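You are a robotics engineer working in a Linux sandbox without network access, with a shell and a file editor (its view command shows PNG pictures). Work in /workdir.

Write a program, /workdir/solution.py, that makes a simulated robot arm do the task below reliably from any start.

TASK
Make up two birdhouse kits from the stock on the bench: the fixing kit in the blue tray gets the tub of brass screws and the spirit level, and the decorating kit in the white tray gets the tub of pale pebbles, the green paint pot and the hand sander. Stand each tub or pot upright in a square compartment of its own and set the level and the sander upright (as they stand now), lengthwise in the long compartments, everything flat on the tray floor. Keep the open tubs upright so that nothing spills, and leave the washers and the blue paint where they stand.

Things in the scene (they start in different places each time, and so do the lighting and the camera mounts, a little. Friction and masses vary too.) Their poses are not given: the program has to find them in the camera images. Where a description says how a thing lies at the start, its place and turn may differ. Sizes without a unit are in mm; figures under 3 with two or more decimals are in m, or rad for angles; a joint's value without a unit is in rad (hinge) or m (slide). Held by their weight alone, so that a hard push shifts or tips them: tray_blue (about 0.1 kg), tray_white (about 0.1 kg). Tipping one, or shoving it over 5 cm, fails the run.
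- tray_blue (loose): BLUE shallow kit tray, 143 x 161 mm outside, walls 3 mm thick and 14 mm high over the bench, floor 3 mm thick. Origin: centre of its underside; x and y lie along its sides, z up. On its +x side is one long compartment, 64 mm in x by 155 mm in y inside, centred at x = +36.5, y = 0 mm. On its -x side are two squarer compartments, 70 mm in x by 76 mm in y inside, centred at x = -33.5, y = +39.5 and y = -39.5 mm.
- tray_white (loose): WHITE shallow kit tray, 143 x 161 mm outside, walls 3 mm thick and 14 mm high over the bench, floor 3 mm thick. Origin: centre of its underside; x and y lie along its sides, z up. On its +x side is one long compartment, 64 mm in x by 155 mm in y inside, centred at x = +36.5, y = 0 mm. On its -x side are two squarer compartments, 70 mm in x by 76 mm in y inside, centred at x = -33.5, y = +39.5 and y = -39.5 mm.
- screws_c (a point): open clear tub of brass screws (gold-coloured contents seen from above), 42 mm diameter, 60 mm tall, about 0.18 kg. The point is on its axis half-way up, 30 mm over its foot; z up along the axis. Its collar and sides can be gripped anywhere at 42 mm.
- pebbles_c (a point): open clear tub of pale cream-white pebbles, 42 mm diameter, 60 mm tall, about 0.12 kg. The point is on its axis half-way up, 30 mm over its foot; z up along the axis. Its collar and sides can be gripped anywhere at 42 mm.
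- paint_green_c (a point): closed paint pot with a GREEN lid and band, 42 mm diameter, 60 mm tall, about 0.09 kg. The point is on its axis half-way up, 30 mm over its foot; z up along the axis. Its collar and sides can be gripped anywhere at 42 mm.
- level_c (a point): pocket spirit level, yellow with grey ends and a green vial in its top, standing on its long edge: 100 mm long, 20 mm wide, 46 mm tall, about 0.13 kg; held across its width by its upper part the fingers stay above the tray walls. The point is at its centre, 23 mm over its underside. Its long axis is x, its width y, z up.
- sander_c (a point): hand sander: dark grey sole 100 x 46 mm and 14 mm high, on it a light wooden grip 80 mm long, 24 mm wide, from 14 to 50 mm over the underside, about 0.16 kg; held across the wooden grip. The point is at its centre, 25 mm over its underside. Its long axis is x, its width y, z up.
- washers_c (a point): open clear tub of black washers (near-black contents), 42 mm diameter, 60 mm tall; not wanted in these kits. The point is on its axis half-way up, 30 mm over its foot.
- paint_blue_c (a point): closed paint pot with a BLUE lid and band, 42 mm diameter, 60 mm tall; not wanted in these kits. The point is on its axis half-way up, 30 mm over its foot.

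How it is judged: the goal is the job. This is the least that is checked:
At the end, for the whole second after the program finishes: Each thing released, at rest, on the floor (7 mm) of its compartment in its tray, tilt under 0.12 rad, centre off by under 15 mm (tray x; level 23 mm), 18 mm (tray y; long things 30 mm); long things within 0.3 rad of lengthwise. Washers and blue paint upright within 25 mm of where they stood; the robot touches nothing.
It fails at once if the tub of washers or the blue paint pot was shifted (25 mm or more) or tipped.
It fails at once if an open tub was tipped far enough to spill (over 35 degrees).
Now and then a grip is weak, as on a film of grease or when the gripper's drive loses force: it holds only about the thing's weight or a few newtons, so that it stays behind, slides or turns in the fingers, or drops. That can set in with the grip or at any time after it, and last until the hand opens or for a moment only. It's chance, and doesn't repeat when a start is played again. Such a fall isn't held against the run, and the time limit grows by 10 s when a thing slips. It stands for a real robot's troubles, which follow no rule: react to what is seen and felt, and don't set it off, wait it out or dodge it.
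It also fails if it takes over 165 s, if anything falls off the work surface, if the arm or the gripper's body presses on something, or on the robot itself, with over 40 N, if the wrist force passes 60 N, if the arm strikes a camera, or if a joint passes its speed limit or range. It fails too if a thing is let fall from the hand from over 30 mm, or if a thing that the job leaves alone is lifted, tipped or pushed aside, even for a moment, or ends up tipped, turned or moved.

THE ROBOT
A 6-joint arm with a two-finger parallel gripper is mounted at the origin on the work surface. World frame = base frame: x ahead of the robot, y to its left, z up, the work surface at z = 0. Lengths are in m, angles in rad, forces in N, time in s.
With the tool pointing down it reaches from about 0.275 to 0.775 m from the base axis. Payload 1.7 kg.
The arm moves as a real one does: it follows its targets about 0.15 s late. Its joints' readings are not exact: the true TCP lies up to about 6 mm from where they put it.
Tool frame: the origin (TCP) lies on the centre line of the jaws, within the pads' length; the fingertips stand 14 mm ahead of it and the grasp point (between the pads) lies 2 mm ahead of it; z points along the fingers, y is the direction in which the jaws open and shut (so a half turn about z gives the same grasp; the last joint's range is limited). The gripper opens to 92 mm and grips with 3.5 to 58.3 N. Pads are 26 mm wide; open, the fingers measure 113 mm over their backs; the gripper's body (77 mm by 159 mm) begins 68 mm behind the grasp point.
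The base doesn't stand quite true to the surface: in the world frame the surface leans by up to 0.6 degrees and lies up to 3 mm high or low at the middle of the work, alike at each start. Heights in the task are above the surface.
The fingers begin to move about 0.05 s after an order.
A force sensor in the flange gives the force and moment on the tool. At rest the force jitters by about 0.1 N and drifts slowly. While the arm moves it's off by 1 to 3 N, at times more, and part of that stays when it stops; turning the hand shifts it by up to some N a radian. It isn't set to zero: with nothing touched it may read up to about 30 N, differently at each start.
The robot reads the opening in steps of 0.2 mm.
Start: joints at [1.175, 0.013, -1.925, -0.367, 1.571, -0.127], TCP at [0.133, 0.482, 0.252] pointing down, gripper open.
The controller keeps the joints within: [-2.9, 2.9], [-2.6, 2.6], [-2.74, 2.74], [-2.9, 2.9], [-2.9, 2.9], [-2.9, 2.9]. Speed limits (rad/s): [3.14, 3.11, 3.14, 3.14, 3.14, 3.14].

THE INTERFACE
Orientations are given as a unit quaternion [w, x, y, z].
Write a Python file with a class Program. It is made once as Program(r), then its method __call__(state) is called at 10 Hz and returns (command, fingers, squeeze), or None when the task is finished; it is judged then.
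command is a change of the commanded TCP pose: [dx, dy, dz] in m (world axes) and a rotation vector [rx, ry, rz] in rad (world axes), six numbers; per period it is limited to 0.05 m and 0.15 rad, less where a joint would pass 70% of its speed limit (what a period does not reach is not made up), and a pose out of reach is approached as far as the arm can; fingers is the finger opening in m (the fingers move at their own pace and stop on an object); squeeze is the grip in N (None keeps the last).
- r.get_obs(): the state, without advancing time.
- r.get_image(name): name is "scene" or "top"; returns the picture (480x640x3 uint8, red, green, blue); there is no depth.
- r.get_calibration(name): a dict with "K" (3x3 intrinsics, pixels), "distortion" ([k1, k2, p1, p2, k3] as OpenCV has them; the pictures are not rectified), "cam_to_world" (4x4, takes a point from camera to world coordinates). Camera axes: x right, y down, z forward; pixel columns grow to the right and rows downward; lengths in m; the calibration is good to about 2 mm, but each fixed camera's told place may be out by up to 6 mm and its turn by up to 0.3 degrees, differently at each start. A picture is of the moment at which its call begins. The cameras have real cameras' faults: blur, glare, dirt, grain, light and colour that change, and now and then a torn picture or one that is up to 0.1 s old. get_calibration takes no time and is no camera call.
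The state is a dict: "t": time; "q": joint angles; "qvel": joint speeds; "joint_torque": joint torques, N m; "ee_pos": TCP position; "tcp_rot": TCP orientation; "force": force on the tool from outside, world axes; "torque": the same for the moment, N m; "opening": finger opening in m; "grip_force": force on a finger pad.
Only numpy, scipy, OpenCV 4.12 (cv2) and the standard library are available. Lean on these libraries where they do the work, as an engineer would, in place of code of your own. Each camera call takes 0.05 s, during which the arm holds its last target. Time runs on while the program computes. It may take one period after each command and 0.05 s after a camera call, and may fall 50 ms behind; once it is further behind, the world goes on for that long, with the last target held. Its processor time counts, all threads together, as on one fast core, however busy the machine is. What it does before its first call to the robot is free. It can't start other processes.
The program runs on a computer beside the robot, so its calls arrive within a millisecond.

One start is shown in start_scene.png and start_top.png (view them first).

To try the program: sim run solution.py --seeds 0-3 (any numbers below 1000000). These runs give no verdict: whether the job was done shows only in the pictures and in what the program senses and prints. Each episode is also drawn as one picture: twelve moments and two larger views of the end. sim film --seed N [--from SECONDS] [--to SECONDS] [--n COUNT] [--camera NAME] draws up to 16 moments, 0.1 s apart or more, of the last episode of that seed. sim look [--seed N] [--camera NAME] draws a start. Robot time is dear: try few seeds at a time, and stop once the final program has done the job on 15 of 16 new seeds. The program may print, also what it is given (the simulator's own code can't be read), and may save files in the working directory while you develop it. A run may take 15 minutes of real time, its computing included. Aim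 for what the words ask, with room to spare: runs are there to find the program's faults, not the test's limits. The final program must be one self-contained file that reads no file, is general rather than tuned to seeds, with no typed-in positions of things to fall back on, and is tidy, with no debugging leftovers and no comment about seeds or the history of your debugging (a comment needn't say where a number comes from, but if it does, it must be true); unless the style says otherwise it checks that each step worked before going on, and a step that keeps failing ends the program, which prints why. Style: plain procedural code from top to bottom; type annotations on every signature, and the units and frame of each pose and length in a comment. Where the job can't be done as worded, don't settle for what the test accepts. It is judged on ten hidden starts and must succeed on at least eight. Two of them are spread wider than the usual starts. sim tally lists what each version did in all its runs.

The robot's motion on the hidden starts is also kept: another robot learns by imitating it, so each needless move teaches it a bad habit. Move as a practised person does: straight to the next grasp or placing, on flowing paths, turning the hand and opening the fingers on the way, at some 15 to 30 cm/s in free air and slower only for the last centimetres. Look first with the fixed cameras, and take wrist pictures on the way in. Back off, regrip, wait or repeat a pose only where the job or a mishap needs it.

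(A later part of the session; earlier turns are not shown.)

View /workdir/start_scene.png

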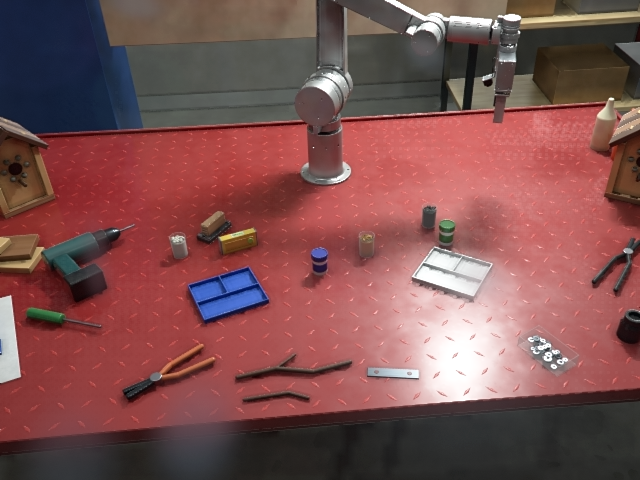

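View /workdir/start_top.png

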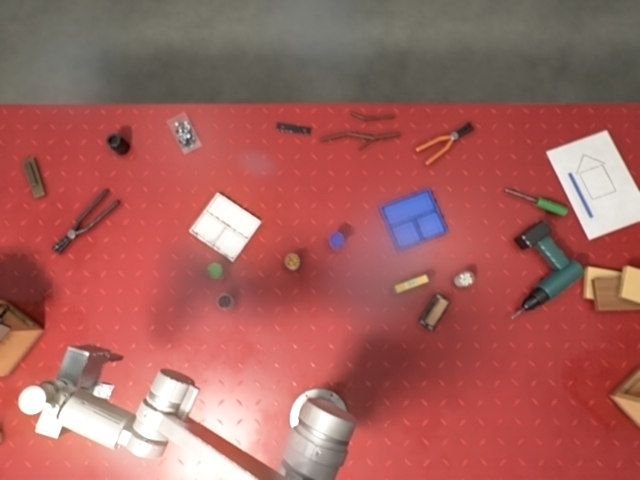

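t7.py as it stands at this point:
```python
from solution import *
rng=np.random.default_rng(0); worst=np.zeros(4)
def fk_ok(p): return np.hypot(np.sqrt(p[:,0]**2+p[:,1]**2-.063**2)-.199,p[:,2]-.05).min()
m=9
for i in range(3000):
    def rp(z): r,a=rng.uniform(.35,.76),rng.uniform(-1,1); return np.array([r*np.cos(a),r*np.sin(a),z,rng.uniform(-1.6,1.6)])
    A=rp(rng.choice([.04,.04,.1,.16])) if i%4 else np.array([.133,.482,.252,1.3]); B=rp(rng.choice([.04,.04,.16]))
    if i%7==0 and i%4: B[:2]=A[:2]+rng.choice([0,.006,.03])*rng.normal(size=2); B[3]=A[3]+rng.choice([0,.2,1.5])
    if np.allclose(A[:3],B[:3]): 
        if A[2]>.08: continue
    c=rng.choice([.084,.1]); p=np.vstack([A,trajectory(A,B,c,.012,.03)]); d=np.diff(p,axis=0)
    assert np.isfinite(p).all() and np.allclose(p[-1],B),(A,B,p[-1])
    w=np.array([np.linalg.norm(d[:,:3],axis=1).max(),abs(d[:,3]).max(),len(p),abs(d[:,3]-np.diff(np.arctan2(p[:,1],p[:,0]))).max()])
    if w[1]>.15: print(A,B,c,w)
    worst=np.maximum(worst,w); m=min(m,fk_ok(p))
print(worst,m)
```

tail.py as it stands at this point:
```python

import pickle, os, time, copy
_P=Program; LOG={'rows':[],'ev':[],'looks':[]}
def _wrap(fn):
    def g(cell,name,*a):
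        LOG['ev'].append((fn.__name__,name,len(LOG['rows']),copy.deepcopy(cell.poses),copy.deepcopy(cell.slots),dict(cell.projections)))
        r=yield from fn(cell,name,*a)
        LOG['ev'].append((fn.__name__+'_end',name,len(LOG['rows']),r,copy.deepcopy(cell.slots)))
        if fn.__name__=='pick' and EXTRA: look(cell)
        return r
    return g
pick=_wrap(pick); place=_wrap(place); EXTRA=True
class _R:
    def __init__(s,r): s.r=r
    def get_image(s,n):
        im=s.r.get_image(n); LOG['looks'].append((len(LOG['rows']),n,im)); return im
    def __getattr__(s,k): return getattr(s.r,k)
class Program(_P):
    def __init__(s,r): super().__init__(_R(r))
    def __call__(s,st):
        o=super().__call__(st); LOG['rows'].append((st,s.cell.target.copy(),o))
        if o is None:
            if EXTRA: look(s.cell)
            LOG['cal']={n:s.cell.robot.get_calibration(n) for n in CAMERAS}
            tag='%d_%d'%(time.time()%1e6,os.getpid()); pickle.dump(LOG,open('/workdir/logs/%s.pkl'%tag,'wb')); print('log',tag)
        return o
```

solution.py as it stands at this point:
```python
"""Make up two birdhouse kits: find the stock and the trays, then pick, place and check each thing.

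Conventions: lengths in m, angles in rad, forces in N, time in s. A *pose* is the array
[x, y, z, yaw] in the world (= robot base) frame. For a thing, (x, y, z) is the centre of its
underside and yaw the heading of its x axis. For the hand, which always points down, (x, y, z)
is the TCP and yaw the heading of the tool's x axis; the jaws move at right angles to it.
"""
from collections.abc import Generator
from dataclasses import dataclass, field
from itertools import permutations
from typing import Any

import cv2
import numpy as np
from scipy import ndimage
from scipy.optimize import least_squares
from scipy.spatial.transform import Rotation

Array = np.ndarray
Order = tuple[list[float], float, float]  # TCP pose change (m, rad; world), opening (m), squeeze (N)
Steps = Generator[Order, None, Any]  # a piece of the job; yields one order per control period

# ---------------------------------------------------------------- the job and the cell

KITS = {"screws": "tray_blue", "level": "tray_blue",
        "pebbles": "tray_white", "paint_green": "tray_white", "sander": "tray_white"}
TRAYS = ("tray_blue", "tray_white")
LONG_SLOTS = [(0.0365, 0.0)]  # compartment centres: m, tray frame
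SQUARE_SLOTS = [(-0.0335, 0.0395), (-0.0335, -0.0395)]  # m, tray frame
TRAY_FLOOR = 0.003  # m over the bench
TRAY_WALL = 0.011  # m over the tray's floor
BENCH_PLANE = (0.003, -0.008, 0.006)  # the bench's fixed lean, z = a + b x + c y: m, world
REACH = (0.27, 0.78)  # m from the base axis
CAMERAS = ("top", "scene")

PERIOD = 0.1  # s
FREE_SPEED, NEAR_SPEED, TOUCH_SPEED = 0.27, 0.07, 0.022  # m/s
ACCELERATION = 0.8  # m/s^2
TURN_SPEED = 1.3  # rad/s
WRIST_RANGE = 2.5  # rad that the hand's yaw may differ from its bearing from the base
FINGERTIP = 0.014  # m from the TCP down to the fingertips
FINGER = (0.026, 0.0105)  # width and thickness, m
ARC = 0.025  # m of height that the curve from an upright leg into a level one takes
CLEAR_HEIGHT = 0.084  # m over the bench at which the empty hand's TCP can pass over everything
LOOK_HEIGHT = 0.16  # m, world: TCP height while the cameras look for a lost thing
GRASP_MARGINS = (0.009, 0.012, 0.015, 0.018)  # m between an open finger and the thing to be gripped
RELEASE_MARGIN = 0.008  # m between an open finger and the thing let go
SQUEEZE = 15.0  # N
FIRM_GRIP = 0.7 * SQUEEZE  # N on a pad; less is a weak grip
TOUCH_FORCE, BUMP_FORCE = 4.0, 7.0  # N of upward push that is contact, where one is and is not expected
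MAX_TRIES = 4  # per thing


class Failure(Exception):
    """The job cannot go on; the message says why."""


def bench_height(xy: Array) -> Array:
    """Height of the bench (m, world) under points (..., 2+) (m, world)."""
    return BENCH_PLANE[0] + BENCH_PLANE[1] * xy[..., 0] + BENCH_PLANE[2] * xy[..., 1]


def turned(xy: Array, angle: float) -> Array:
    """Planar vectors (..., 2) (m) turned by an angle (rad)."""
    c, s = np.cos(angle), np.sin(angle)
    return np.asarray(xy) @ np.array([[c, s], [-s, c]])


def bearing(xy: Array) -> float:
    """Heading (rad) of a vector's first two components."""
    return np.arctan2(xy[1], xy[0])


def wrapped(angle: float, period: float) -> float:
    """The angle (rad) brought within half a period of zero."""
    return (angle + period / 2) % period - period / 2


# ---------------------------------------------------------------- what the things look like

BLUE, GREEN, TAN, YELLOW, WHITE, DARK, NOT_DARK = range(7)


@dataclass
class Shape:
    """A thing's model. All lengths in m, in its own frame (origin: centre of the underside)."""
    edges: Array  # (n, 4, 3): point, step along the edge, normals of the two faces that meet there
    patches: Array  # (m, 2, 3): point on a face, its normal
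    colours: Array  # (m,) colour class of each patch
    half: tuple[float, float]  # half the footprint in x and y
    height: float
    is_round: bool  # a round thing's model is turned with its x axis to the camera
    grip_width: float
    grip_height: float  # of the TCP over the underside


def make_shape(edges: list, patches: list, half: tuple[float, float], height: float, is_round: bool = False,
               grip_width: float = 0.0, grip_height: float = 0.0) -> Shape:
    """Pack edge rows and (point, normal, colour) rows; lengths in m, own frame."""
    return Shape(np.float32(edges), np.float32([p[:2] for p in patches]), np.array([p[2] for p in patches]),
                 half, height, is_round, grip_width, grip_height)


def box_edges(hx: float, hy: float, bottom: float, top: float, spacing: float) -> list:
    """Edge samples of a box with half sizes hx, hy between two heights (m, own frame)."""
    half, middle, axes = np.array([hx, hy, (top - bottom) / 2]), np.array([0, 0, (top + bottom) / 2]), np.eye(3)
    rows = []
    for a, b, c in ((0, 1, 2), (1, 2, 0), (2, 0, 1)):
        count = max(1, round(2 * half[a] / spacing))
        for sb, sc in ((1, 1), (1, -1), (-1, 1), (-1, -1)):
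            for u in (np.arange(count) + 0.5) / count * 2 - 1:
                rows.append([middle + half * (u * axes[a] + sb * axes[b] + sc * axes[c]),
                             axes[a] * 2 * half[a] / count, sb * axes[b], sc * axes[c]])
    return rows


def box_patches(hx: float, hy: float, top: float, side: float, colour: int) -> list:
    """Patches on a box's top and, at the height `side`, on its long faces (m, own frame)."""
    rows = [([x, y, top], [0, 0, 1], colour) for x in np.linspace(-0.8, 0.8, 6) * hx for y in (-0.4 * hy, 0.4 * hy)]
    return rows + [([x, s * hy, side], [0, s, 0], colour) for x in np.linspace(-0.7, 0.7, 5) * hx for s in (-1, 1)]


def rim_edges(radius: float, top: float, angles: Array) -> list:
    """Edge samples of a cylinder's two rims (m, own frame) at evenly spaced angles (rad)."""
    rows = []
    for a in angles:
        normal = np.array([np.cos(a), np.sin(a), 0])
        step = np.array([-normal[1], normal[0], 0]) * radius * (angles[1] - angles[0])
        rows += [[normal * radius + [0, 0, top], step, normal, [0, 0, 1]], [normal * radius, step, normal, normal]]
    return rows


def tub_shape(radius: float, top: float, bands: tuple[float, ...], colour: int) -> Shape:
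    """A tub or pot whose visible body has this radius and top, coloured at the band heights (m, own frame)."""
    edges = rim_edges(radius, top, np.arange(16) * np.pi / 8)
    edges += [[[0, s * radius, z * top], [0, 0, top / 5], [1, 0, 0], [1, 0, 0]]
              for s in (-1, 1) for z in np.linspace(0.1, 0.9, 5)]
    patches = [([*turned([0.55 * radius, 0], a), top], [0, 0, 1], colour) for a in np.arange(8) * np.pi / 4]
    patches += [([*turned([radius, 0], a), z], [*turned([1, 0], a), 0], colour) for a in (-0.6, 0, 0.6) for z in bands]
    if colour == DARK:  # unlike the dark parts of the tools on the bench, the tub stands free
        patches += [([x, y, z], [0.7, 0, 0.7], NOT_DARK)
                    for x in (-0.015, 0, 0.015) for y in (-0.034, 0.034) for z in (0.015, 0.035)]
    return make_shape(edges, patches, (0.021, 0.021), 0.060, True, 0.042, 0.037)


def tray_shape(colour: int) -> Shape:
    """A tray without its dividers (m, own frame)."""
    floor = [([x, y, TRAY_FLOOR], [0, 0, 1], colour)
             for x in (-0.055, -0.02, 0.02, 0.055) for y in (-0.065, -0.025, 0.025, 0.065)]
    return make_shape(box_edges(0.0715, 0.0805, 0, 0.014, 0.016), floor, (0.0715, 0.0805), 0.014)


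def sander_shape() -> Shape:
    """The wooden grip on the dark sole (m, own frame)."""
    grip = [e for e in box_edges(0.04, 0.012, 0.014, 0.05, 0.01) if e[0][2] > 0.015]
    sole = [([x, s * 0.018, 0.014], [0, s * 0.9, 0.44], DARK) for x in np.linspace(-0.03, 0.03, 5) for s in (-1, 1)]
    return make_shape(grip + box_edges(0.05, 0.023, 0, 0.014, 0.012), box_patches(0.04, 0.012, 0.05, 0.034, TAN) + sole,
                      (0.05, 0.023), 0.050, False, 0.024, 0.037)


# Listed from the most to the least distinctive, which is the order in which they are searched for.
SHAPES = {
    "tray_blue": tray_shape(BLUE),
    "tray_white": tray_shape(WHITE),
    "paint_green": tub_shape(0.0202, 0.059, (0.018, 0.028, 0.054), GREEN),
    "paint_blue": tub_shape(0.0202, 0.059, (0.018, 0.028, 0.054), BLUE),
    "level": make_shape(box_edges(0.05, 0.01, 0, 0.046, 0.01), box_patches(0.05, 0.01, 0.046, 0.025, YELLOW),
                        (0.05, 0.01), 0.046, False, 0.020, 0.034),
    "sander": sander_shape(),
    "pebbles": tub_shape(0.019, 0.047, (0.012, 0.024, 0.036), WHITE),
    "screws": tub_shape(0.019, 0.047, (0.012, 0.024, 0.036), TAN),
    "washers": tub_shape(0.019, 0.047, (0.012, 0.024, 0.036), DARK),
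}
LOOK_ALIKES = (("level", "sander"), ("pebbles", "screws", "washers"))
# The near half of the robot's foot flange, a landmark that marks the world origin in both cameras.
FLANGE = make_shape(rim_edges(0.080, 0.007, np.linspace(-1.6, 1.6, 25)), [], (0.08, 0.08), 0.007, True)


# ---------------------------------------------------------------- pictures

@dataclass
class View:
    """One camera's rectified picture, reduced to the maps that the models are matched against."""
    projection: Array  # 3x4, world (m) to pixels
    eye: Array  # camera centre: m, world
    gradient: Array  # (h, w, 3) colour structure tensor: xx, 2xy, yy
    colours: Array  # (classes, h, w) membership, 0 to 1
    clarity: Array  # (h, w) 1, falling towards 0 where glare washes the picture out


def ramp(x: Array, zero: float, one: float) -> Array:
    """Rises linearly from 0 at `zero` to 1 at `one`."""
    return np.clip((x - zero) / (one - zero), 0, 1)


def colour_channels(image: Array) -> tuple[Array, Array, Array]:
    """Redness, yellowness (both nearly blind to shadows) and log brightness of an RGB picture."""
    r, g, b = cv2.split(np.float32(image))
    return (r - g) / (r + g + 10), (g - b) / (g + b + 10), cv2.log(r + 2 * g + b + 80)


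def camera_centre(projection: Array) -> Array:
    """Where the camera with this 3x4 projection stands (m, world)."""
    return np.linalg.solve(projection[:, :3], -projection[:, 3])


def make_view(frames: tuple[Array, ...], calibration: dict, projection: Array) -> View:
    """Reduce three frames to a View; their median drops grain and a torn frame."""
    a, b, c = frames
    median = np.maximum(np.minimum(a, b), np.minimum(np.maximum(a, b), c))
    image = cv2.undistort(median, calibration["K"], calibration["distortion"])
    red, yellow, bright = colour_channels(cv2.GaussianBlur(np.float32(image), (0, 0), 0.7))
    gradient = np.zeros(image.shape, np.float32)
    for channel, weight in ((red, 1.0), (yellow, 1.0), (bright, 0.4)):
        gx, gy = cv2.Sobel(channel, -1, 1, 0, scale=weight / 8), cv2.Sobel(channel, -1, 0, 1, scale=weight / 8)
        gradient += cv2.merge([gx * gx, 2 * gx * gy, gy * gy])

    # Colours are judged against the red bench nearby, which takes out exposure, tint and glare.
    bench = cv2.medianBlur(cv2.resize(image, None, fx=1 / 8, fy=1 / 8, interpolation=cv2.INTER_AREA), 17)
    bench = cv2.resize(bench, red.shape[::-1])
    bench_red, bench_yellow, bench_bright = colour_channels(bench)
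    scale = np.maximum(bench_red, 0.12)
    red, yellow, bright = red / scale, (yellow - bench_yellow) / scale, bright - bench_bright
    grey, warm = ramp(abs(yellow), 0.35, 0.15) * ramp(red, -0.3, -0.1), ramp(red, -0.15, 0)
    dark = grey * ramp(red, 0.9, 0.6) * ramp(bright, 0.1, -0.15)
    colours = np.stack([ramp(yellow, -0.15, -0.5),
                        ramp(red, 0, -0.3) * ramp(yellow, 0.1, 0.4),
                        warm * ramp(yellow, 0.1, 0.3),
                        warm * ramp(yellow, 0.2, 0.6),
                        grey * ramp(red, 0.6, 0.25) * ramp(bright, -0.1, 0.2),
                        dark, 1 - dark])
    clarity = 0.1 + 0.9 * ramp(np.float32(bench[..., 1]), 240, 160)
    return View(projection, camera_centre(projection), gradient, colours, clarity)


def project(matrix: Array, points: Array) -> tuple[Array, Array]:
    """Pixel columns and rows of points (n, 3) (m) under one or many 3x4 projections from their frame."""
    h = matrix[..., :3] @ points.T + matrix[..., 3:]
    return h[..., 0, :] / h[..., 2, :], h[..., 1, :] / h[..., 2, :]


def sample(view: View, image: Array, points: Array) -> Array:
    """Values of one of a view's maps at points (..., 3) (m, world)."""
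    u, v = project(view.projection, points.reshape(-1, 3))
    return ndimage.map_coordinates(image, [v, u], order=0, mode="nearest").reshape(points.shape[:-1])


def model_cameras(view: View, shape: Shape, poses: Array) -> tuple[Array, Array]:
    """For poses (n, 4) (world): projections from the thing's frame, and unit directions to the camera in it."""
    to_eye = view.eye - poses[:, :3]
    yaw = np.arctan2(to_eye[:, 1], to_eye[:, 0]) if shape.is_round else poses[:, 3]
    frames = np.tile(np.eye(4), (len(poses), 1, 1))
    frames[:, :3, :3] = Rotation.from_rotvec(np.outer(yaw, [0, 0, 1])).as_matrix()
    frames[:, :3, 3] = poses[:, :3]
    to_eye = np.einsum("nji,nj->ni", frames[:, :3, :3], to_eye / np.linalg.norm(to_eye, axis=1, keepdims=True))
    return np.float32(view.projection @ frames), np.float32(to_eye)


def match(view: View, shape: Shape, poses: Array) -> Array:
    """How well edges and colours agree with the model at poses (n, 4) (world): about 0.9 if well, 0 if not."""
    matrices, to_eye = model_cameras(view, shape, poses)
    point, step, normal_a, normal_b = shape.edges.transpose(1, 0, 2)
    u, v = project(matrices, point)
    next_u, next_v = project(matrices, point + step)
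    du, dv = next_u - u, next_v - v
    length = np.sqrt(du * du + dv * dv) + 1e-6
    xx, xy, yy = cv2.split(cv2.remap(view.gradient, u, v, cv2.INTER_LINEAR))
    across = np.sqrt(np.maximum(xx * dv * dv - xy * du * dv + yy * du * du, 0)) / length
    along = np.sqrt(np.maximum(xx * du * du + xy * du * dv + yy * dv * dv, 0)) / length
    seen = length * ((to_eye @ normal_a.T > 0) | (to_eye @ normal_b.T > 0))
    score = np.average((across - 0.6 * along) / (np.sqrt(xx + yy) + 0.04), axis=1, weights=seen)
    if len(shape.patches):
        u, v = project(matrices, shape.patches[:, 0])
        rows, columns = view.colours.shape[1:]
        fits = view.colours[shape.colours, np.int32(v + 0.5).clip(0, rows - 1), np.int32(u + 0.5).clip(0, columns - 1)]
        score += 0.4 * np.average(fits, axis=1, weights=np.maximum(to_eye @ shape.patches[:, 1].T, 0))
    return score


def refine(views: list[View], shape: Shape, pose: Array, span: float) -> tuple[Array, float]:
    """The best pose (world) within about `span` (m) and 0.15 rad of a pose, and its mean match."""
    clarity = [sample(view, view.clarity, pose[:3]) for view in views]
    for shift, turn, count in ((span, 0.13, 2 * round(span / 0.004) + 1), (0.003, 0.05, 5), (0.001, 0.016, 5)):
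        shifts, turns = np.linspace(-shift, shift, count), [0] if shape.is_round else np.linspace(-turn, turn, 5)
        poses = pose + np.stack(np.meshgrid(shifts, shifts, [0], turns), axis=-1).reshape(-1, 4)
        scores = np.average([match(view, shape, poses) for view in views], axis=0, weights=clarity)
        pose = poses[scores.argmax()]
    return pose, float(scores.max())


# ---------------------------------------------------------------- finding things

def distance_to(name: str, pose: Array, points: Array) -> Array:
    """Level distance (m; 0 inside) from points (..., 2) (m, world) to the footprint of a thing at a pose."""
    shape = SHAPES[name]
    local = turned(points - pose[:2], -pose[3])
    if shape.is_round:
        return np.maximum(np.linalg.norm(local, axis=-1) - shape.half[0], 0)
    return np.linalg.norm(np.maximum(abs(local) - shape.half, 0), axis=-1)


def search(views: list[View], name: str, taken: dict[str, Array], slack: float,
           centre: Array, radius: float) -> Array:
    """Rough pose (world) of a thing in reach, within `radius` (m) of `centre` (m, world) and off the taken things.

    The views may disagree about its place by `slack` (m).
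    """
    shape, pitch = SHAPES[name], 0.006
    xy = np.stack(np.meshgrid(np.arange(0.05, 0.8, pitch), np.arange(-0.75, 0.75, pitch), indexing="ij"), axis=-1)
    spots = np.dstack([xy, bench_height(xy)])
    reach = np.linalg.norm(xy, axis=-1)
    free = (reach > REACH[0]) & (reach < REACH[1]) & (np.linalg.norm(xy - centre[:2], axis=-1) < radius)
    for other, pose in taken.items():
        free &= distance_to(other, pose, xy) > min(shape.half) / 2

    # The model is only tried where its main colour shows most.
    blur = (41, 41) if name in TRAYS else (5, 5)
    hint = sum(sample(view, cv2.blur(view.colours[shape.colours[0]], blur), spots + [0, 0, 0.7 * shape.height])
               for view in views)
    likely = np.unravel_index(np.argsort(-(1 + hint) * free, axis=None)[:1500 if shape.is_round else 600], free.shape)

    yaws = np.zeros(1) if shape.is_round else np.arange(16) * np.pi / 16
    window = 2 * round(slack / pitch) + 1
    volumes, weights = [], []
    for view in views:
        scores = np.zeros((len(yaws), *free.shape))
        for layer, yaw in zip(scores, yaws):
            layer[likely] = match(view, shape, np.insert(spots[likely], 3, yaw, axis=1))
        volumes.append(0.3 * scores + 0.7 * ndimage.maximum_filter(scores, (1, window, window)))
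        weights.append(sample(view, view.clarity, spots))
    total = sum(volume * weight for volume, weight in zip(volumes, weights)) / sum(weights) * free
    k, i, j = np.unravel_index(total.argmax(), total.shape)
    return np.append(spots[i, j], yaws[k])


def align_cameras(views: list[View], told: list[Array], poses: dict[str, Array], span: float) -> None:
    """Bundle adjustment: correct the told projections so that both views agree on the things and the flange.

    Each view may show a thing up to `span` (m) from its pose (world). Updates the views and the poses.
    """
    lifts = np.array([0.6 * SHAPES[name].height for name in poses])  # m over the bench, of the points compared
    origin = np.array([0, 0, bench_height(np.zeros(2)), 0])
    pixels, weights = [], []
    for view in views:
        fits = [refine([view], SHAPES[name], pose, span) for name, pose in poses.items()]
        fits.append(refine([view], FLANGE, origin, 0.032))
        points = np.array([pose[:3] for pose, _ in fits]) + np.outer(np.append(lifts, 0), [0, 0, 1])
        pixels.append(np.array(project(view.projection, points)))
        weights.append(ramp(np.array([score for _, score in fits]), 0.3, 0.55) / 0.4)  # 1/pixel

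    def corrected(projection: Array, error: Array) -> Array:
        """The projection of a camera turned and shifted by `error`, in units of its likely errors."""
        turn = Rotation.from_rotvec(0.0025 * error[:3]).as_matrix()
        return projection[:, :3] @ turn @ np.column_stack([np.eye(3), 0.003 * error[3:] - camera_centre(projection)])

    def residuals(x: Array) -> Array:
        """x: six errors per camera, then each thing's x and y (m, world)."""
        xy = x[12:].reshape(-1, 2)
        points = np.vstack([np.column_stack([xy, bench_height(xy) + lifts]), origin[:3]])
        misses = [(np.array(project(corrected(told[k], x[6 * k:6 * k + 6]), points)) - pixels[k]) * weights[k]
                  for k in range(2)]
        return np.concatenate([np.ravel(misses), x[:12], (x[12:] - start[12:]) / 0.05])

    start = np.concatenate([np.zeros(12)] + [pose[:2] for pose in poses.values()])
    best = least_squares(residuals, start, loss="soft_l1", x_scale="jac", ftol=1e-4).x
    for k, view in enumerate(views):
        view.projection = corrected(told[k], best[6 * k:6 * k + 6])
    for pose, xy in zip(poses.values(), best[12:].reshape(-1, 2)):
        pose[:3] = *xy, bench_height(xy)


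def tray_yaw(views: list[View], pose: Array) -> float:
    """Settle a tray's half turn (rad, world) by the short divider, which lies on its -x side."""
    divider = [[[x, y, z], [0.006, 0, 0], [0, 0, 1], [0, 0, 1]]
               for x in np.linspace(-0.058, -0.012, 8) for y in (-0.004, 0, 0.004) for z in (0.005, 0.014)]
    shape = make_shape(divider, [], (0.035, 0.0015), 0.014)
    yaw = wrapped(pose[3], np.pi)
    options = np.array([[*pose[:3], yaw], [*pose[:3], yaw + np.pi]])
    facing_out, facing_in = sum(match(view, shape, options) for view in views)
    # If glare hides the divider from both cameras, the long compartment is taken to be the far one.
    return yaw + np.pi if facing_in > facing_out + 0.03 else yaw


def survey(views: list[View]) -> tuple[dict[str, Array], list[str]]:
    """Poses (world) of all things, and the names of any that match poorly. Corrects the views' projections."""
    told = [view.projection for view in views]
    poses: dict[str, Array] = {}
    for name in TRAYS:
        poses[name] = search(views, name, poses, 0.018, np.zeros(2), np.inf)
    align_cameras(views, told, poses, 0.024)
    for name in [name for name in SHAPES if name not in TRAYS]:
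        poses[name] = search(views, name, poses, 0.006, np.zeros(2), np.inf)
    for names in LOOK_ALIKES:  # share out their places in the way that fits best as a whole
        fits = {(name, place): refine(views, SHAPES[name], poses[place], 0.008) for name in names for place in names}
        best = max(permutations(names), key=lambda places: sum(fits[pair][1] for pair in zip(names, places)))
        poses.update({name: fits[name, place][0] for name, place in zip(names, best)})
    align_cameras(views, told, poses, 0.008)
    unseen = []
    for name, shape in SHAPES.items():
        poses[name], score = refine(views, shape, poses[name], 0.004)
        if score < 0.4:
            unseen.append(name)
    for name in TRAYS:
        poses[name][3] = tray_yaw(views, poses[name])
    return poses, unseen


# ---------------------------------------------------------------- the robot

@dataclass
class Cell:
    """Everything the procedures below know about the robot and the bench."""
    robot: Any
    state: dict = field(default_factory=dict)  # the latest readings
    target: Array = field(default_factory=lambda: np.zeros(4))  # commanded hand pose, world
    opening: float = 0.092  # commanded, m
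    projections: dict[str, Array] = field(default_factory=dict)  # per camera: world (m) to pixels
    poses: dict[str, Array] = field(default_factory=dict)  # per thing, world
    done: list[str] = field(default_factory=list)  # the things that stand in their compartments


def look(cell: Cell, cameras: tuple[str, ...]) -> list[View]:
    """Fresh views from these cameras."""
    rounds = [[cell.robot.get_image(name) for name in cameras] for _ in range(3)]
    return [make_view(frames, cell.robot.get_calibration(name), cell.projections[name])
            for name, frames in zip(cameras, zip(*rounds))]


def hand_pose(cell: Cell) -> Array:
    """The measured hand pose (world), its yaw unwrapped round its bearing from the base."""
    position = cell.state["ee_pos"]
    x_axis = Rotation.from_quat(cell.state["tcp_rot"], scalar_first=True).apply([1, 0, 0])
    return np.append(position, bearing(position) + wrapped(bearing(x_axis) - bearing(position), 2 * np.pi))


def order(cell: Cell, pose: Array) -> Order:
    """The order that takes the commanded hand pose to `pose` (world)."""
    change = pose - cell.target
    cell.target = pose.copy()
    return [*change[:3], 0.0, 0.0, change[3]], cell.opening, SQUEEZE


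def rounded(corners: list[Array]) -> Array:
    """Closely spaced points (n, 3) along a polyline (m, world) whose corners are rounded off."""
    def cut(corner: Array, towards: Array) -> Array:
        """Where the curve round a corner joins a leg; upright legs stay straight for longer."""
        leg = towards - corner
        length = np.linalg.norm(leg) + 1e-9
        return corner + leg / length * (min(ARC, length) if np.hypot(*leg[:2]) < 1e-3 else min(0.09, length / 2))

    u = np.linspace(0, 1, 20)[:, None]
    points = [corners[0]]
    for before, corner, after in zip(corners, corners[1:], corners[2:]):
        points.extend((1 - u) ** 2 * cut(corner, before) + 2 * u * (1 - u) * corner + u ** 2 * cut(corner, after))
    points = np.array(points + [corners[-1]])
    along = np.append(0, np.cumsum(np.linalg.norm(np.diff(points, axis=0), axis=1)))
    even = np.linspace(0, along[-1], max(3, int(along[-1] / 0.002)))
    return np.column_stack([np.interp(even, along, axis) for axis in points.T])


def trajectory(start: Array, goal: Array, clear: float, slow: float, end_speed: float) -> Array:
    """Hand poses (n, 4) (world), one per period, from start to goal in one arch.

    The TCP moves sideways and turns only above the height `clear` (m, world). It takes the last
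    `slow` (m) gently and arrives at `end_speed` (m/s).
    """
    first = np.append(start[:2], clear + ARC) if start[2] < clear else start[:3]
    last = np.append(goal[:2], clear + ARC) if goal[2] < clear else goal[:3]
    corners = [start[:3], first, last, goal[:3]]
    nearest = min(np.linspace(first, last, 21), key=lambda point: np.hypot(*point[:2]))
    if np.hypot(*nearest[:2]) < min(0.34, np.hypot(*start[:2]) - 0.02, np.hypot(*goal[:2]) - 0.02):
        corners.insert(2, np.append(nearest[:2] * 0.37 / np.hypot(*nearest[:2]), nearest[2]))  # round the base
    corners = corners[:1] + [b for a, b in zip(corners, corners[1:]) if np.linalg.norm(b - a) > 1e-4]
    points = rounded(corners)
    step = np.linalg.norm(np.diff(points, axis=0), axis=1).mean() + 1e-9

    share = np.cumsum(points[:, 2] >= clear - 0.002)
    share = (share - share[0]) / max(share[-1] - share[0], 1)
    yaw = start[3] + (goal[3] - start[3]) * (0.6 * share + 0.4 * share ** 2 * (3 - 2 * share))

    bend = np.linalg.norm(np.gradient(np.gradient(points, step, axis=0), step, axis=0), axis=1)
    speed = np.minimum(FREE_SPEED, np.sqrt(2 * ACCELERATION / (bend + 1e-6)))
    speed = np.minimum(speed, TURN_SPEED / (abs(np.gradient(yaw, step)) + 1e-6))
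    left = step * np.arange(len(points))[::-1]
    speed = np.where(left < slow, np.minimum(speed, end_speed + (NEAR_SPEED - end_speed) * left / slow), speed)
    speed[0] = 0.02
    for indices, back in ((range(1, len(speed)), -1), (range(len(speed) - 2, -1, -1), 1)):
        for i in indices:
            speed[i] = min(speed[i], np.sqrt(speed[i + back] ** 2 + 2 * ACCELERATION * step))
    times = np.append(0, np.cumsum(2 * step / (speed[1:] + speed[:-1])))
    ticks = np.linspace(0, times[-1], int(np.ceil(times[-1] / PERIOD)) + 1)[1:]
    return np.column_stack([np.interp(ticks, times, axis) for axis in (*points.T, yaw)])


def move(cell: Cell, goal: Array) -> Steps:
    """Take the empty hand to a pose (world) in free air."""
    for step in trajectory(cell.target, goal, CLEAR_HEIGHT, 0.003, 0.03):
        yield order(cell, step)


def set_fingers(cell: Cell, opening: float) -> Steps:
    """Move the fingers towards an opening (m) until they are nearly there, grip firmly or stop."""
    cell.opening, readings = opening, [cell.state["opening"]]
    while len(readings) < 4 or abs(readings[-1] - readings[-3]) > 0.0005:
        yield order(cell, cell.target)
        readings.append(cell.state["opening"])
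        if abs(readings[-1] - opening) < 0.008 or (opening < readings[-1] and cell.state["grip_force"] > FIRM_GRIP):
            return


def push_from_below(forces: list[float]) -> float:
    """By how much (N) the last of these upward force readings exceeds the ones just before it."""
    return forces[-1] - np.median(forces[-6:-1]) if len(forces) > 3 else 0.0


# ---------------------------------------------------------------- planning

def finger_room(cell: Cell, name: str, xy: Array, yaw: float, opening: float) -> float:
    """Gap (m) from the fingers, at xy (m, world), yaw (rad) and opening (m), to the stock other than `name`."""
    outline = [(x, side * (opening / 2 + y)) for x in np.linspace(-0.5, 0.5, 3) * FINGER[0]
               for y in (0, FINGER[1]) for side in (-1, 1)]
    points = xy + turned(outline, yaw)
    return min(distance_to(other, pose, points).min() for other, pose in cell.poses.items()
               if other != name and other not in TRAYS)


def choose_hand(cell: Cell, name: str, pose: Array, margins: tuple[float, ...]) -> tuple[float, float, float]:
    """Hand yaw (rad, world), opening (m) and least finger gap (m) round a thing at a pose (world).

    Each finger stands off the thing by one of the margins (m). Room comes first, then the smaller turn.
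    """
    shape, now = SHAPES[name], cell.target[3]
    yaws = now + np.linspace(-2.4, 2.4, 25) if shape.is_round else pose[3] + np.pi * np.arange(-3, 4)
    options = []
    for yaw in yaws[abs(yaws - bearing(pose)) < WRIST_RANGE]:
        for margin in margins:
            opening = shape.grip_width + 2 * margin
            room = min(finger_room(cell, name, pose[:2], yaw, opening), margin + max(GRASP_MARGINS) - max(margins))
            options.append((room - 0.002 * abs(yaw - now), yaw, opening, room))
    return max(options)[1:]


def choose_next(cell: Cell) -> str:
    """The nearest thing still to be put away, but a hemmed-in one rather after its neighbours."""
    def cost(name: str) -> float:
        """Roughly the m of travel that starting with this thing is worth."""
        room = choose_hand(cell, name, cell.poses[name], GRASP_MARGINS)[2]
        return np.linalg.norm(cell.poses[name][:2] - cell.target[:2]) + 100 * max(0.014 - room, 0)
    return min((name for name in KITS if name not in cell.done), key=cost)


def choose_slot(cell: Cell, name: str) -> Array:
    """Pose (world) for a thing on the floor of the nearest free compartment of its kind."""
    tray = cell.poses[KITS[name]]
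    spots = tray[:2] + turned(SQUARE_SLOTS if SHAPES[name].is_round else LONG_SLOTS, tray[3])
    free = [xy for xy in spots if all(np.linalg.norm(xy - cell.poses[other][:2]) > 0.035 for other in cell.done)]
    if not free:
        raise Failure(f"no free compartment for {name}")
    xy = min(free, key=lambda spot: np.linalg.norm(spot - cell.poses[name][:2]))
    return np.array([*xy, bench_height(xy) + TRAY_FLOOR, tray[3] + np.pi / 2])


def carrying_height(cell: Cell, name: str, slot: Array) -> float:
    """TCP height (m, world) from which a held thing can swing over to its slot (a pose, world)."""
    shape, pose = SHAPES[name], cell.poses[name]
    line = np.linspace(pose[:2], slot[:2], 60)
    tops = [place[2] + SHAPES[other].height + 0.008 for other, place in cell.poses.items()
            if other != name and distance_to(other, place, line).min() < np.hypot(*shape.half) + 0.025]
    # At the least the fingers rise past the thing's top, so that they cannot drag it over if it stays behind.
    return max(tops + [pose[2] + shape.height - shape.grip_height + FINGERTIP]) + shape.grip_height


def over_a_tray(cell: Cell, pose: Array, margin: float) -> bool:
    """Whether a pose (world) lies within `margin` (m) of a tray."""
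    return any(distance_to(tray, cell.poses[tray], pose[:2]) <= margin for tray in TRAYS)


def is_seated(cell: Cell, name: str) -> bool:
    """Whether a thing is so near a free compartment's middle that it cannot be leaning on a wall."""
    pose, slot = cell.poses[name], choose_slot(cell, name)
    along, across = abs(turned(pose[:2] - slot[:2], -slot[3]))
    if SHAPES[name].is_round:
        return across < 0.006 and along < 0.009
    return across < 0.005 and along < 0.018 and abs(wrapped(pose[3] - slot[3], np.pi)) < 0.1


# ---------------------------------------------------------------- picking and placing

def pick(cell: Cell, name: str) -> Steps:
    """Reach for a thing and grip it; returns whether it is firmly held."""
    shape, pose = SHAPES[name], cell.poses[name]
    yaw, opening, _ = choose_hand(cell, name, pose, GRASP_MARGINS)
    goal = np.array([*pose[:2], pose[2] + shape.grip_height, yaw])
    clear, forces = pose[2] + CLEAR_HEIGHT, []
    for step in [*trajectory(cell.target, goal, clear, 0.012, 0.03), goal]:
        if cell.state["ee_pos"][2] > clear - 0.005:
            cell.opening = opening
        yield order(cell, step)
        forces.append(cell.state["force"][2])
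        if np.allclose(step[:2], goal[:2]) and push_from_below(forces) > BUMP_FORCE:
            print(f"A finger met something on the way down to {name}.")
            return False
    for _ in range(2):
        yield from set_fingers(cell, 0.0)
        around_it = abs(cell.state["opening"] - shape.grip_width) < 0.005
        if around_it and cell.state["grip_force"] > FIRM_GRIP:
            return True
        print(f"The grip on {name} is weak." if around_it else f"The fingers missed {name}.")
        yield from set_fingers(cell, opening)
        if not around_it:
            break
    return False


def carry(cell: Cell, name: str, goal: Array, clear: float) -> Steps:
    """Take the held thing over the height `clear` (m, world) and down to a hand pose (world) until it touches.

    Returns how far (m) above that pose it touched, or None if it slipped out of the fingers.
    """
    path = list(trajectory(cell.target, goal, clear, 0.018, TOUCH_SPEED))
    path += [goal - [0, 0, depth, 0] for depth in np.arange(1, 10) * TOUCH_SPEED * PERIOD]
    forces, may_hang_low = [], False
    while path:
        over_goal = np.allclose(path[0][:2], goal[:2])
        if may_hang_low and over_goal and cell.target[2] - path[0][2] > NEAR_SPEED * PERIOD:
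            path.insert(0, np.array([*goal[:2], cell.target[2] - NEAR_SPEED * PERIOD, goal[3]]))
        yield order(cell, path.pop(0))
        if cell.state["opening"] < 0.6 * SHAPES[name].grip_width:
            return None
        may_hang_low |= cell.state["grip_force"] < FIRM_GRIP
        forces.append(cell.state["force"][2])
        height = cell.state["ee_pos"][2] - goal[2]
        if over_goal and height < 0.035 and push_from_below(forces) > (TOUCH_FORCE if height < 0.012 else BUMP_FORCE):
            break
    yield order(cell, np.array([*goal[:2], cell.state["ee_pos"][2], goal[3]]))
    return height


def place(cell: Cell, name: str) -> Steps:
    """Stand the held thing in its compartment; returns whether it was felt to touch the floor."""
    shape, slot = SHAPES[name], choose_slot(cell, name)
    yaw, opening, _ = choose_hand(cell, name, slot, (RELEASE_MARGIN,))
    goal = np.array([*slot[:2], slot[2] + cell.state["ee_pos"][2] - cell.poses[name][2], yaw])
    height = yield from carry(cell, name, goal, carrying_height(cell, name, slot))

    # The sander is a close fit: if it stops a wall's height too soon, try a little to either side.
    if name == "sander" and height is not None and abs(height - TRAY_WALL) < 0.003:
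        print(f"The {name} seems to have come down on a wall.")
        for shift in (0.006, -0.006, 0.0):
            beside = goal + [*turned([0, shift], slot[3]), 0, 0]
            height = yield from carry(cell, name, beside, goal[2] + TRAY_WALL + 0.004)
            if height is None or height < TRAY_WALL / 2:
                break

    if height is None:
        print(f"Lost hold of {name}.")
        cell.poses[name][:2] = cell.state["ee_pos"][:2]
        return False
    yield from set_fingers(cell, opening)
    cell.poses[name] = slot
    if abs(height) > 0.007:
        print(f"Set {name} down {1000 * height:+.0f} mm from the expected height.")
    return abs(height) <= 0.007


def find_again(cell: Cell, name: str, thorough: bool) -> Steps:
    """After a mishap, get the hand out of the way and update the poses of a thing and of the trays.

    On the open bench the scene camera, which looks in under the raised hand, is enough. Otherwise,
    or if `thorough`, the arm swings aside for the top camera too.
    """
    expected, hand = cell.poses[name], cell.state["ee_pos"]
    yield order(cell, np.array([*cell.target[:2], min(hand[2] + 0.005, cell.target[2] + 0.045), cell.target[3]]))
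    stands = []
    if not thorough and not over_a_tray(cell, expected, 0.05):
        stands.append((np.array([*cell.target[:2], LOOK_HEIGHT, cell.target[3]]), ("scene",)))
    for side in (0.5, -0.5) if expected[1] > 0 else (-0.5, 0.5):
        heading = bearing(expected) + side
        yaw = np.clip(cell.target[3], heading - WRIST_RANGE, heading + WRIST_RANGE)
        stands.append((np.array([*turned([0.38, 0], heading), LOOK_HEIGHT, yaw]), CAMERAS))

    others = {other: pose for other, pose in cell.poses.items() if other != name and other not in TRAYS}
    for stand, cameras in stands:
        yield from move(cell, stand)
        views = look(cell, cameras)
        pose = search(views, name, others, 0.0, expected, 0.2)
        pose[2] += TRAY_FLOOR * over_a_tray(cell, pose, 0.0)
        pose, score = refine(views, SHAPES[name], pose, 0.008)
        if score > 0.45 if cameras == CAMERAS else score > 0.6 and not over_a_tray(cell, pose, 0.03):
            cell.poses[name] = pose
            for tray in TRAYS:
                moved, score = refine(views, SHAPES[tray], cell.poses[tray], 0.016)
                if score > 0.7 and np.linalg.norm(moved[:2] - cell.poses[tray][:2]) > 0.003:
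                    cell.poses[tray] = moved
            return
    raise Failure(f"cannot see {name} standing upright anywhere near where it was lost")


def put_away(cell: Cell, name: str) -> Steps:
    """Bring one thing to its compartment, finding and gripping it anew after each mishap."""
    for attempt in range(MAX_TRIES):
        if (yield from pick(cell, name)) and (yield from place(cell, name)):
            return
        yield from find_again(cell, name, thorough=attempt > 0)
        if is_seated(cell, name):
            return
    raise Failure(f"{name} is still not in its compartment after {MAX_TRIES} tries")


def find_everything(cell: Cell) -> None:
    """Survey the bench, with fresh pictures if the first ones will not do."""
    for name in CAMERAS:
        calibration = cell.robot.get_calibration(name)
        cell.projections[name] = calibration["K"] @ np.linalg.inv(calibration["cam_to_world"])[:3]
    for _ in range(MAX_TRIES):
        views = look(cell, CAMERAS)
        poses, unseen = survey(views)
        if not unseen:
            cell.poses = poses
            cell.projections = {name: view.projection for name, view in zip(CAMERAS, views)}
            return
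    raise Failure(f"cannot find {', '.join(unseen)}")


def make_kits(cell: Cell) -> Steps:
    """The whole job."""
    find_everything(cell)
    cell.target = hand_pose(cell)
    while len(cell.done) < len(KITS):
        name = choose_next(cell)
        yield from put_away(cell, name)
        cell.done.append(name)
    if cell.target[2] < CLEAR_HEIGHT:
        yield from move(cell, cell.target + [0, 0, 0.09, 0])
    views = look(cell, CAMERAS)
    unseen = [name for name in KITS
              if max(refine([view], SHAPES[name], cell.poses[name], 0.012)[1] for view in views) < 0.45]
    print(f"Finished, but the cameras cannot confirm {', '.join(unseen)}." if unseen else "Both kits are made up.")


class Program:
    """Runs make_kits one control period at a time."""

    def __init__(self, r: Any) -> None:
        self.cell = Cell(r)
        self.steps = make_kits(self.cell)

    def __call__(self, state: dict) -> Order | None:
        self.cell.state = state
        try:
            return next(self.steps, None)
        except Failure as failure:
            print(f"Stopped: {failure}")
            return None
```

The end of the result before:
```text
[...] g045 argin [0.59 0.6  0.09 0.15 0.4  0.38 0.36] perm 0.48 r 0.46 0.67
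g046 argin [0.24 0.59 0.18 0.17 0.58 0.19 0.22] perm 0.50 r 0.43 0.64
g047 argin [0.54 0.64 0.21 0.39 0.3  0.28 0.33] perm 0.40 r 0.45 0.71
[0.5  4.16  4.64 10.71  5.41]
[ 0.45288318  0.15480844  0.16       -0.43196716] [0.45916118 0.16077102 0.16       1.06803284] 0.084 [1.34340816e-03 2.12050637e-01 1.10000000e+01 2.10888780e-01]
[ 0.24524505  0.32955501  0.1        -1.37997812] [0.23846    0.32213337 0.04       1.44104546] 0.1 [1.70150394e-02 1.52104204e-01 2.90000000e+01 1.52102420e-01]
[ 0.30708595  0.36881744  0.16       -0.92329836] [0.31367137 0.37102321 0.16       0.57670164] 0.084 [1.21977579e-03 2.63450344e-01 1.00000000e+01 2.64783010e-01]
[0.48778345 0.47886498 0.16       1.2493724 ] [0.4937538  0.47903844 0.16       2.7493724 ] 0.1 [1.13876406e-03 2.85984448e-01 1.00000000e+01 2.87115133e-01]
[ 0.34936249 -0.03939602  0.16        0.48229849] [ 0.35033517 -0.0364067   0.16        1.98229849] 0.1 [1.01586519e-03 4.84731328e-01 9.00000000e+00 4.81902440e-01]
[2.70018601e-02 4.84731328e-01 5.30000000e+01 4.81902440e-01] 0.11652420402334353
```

```bash
cd /workdir; cat > ed.py <<'E'
s=open('solution.py').read()
def rep(a,b):
    global s
    assert s.count(a)==1,(s.count(a),a); s=s.replace(a,b)
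rep("times = np.append(0, np.cumsum(2 * step / (speed[1:] + speed[:-1])))","times = np.append(0, np.cumsum(np.maximum(2 * step / (speed[1:] + speed[:-1]), abs(np.diff(yaw)) / TURN_SPEED)))")
rep("np.arange(1, 10) * TOUCH","np.arange(1, 8) * TOUCH")
rep("cell.target[2] + 0.045","cell.target[2] + 0.03")
rep('''        views = look(cell, cameras)
''','''        views = look(cell, cameras)
        resting = cell.robot.get_obs()["ee_pos"]
        if np.linalg.norm(resting - cell.target[:3]) > 0.006:  # the controller has cut an order short
            cell.target[:3] = resting
''')
open('solution.py','w').write(s)
t=open('tail.py').read()
t=t.replace("copy.deepcopy(cell.slots),dict","None,dict").replace("copy.deepcopy(cell.slots)","copy.deepcopy(cell.poses)").replace("        if fn.__name__=='pick' and EXTRA: look(cell)\n","").replace("            if EXTRA: look(s.cell)\n","")
open('tail.py','w').write(t)
E
python3 ed.py; python3 t7.py
cat > inj.py <<'E'
_Q=Program
class Program(_Q):
    def __init__(s,r): super().__init__(r); s.used=set(); s.n=0; s.shift=False
    def __call__(s,st):
        if LOG['ev'] and PLAN.get('tray') and not s.shift:
            p=s.cell.poses['tray_white']; p[:2]+=turned([PLAN['tray'],0],p[3]); s.shift=True
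        o=super().__call__(st)
        if o is None: return o
        e=LOG['ev'][-1]; k=len(LOG['rows'])-e[2]
        if e[0]=='place' and e[1] in PLAN and e[1] not in s.used:
            m=PLAN[e[1]]; z=st['ee_pos'][2]
            if (m=='stay' and k==1) or (m=='mid' and k==9) or (m=='late' and k>9 and z<.085):
                s.used.add(e[1]); s.n=5 if m=='stay' else 2; s.w=SHAPES[e[1]].grip_width+.002; print('inject',e[1],m,st['t'])
        if s.n: s.n-=1; o=(o[0],s.w,o[2])
        return o
E
(cat solution.py tail.py inj.py; echo "PLAN={'screws':'stay','level':'stay','pebbles':'late','tray':.011}") > dbg.py; sim run dbg.py --seeds 6-7
(cat solution.py tail.py inj.py; echo "PLAN={'sander':'mid','paint_green':'mid','level':'late'}") > dbg.py; sim run dbg.py --seeds 8-9
```

```text
[2.70018601e-02 1.29999337e-01 5.30000000e+01 2.01613858e-01] 0.11652420402334353
seed 6: ran (28.59 s, 0.79 s of it while the program computed)
  peaks (forces smoothed over 0.04 s; joint_speed as a share of its limit): {'wrist_N': 34.4, 'joint_speed': 0.35}
  printed:
    inject pebbles late 6.375
    Set pebbles down +11 mm from the expected height.
    The fingers missed pebbles.
    The fingers missed pebbles.
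    The fingers missed pebbles.
    Stopped: pebbles is still not in its compartment after 4 tries
    log 220350_6253
seed 7: ran (46.34 s, 1.14 s of it while the program computed)
  peaks (forces smoothed over 0.04 s; joint_speed as a share of its limit): {'wrist_N': 16.12, 'joint_speed': 0.43}
  printed:
    inject pebbles late 9.575
    Set pebbles down +10 mm from the expected height.
    inject level stay 20.2
    Lost hold of level.
    inject screws stay 37.5583
    Lost hold of screws.
    Both kits are made up.
    log 220367_6254
seed 6 drawn, picture: /workdir/pics/film_56_6.png
seed 7 drawn, picture: /workdir/pics/film_56_7.png
2 run
seed 8: ran (54.22 s, 1.27 s of it while the program computed)
  peaks (forces smoothed over 0.04 s; joint_speed as a share of its limit): {'wrist_N': 22.06, 'joint_speed': 0.49}
  printed:
    Lost hold of paint_green.
    inject paint_green mid 6.875
    Lost hold of paint_green.
    The fingers missed paint_green.
    Lost hold of screws.
    inject sander mid 29.925
    Lost hold of sander.
    inject level late 49.1583
    Set level down +11 mm from the expected height.
    Both kits are made up.
    log 220465_10392
seed 9: ran (10.64 s, 0.89 s of it while the program computed)
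  peaks (forces smoothed over 0.04 s; joint_speed as a share of its limit): {'wrist_N': 2.1, 'joint_speed': 0.23}
  printed:
    inject paint_green mid 4.125
    Lost hold of paint_green.
    Stopped: cannot see paint_green standing upright anywhere near where it was lost
    log 220403_10393
seed 8 drawn, picture: /workdir/pics/film_58_8.png
seed 9 drawn, picture: /workdir/pics/film_58_9.png
2 run
```

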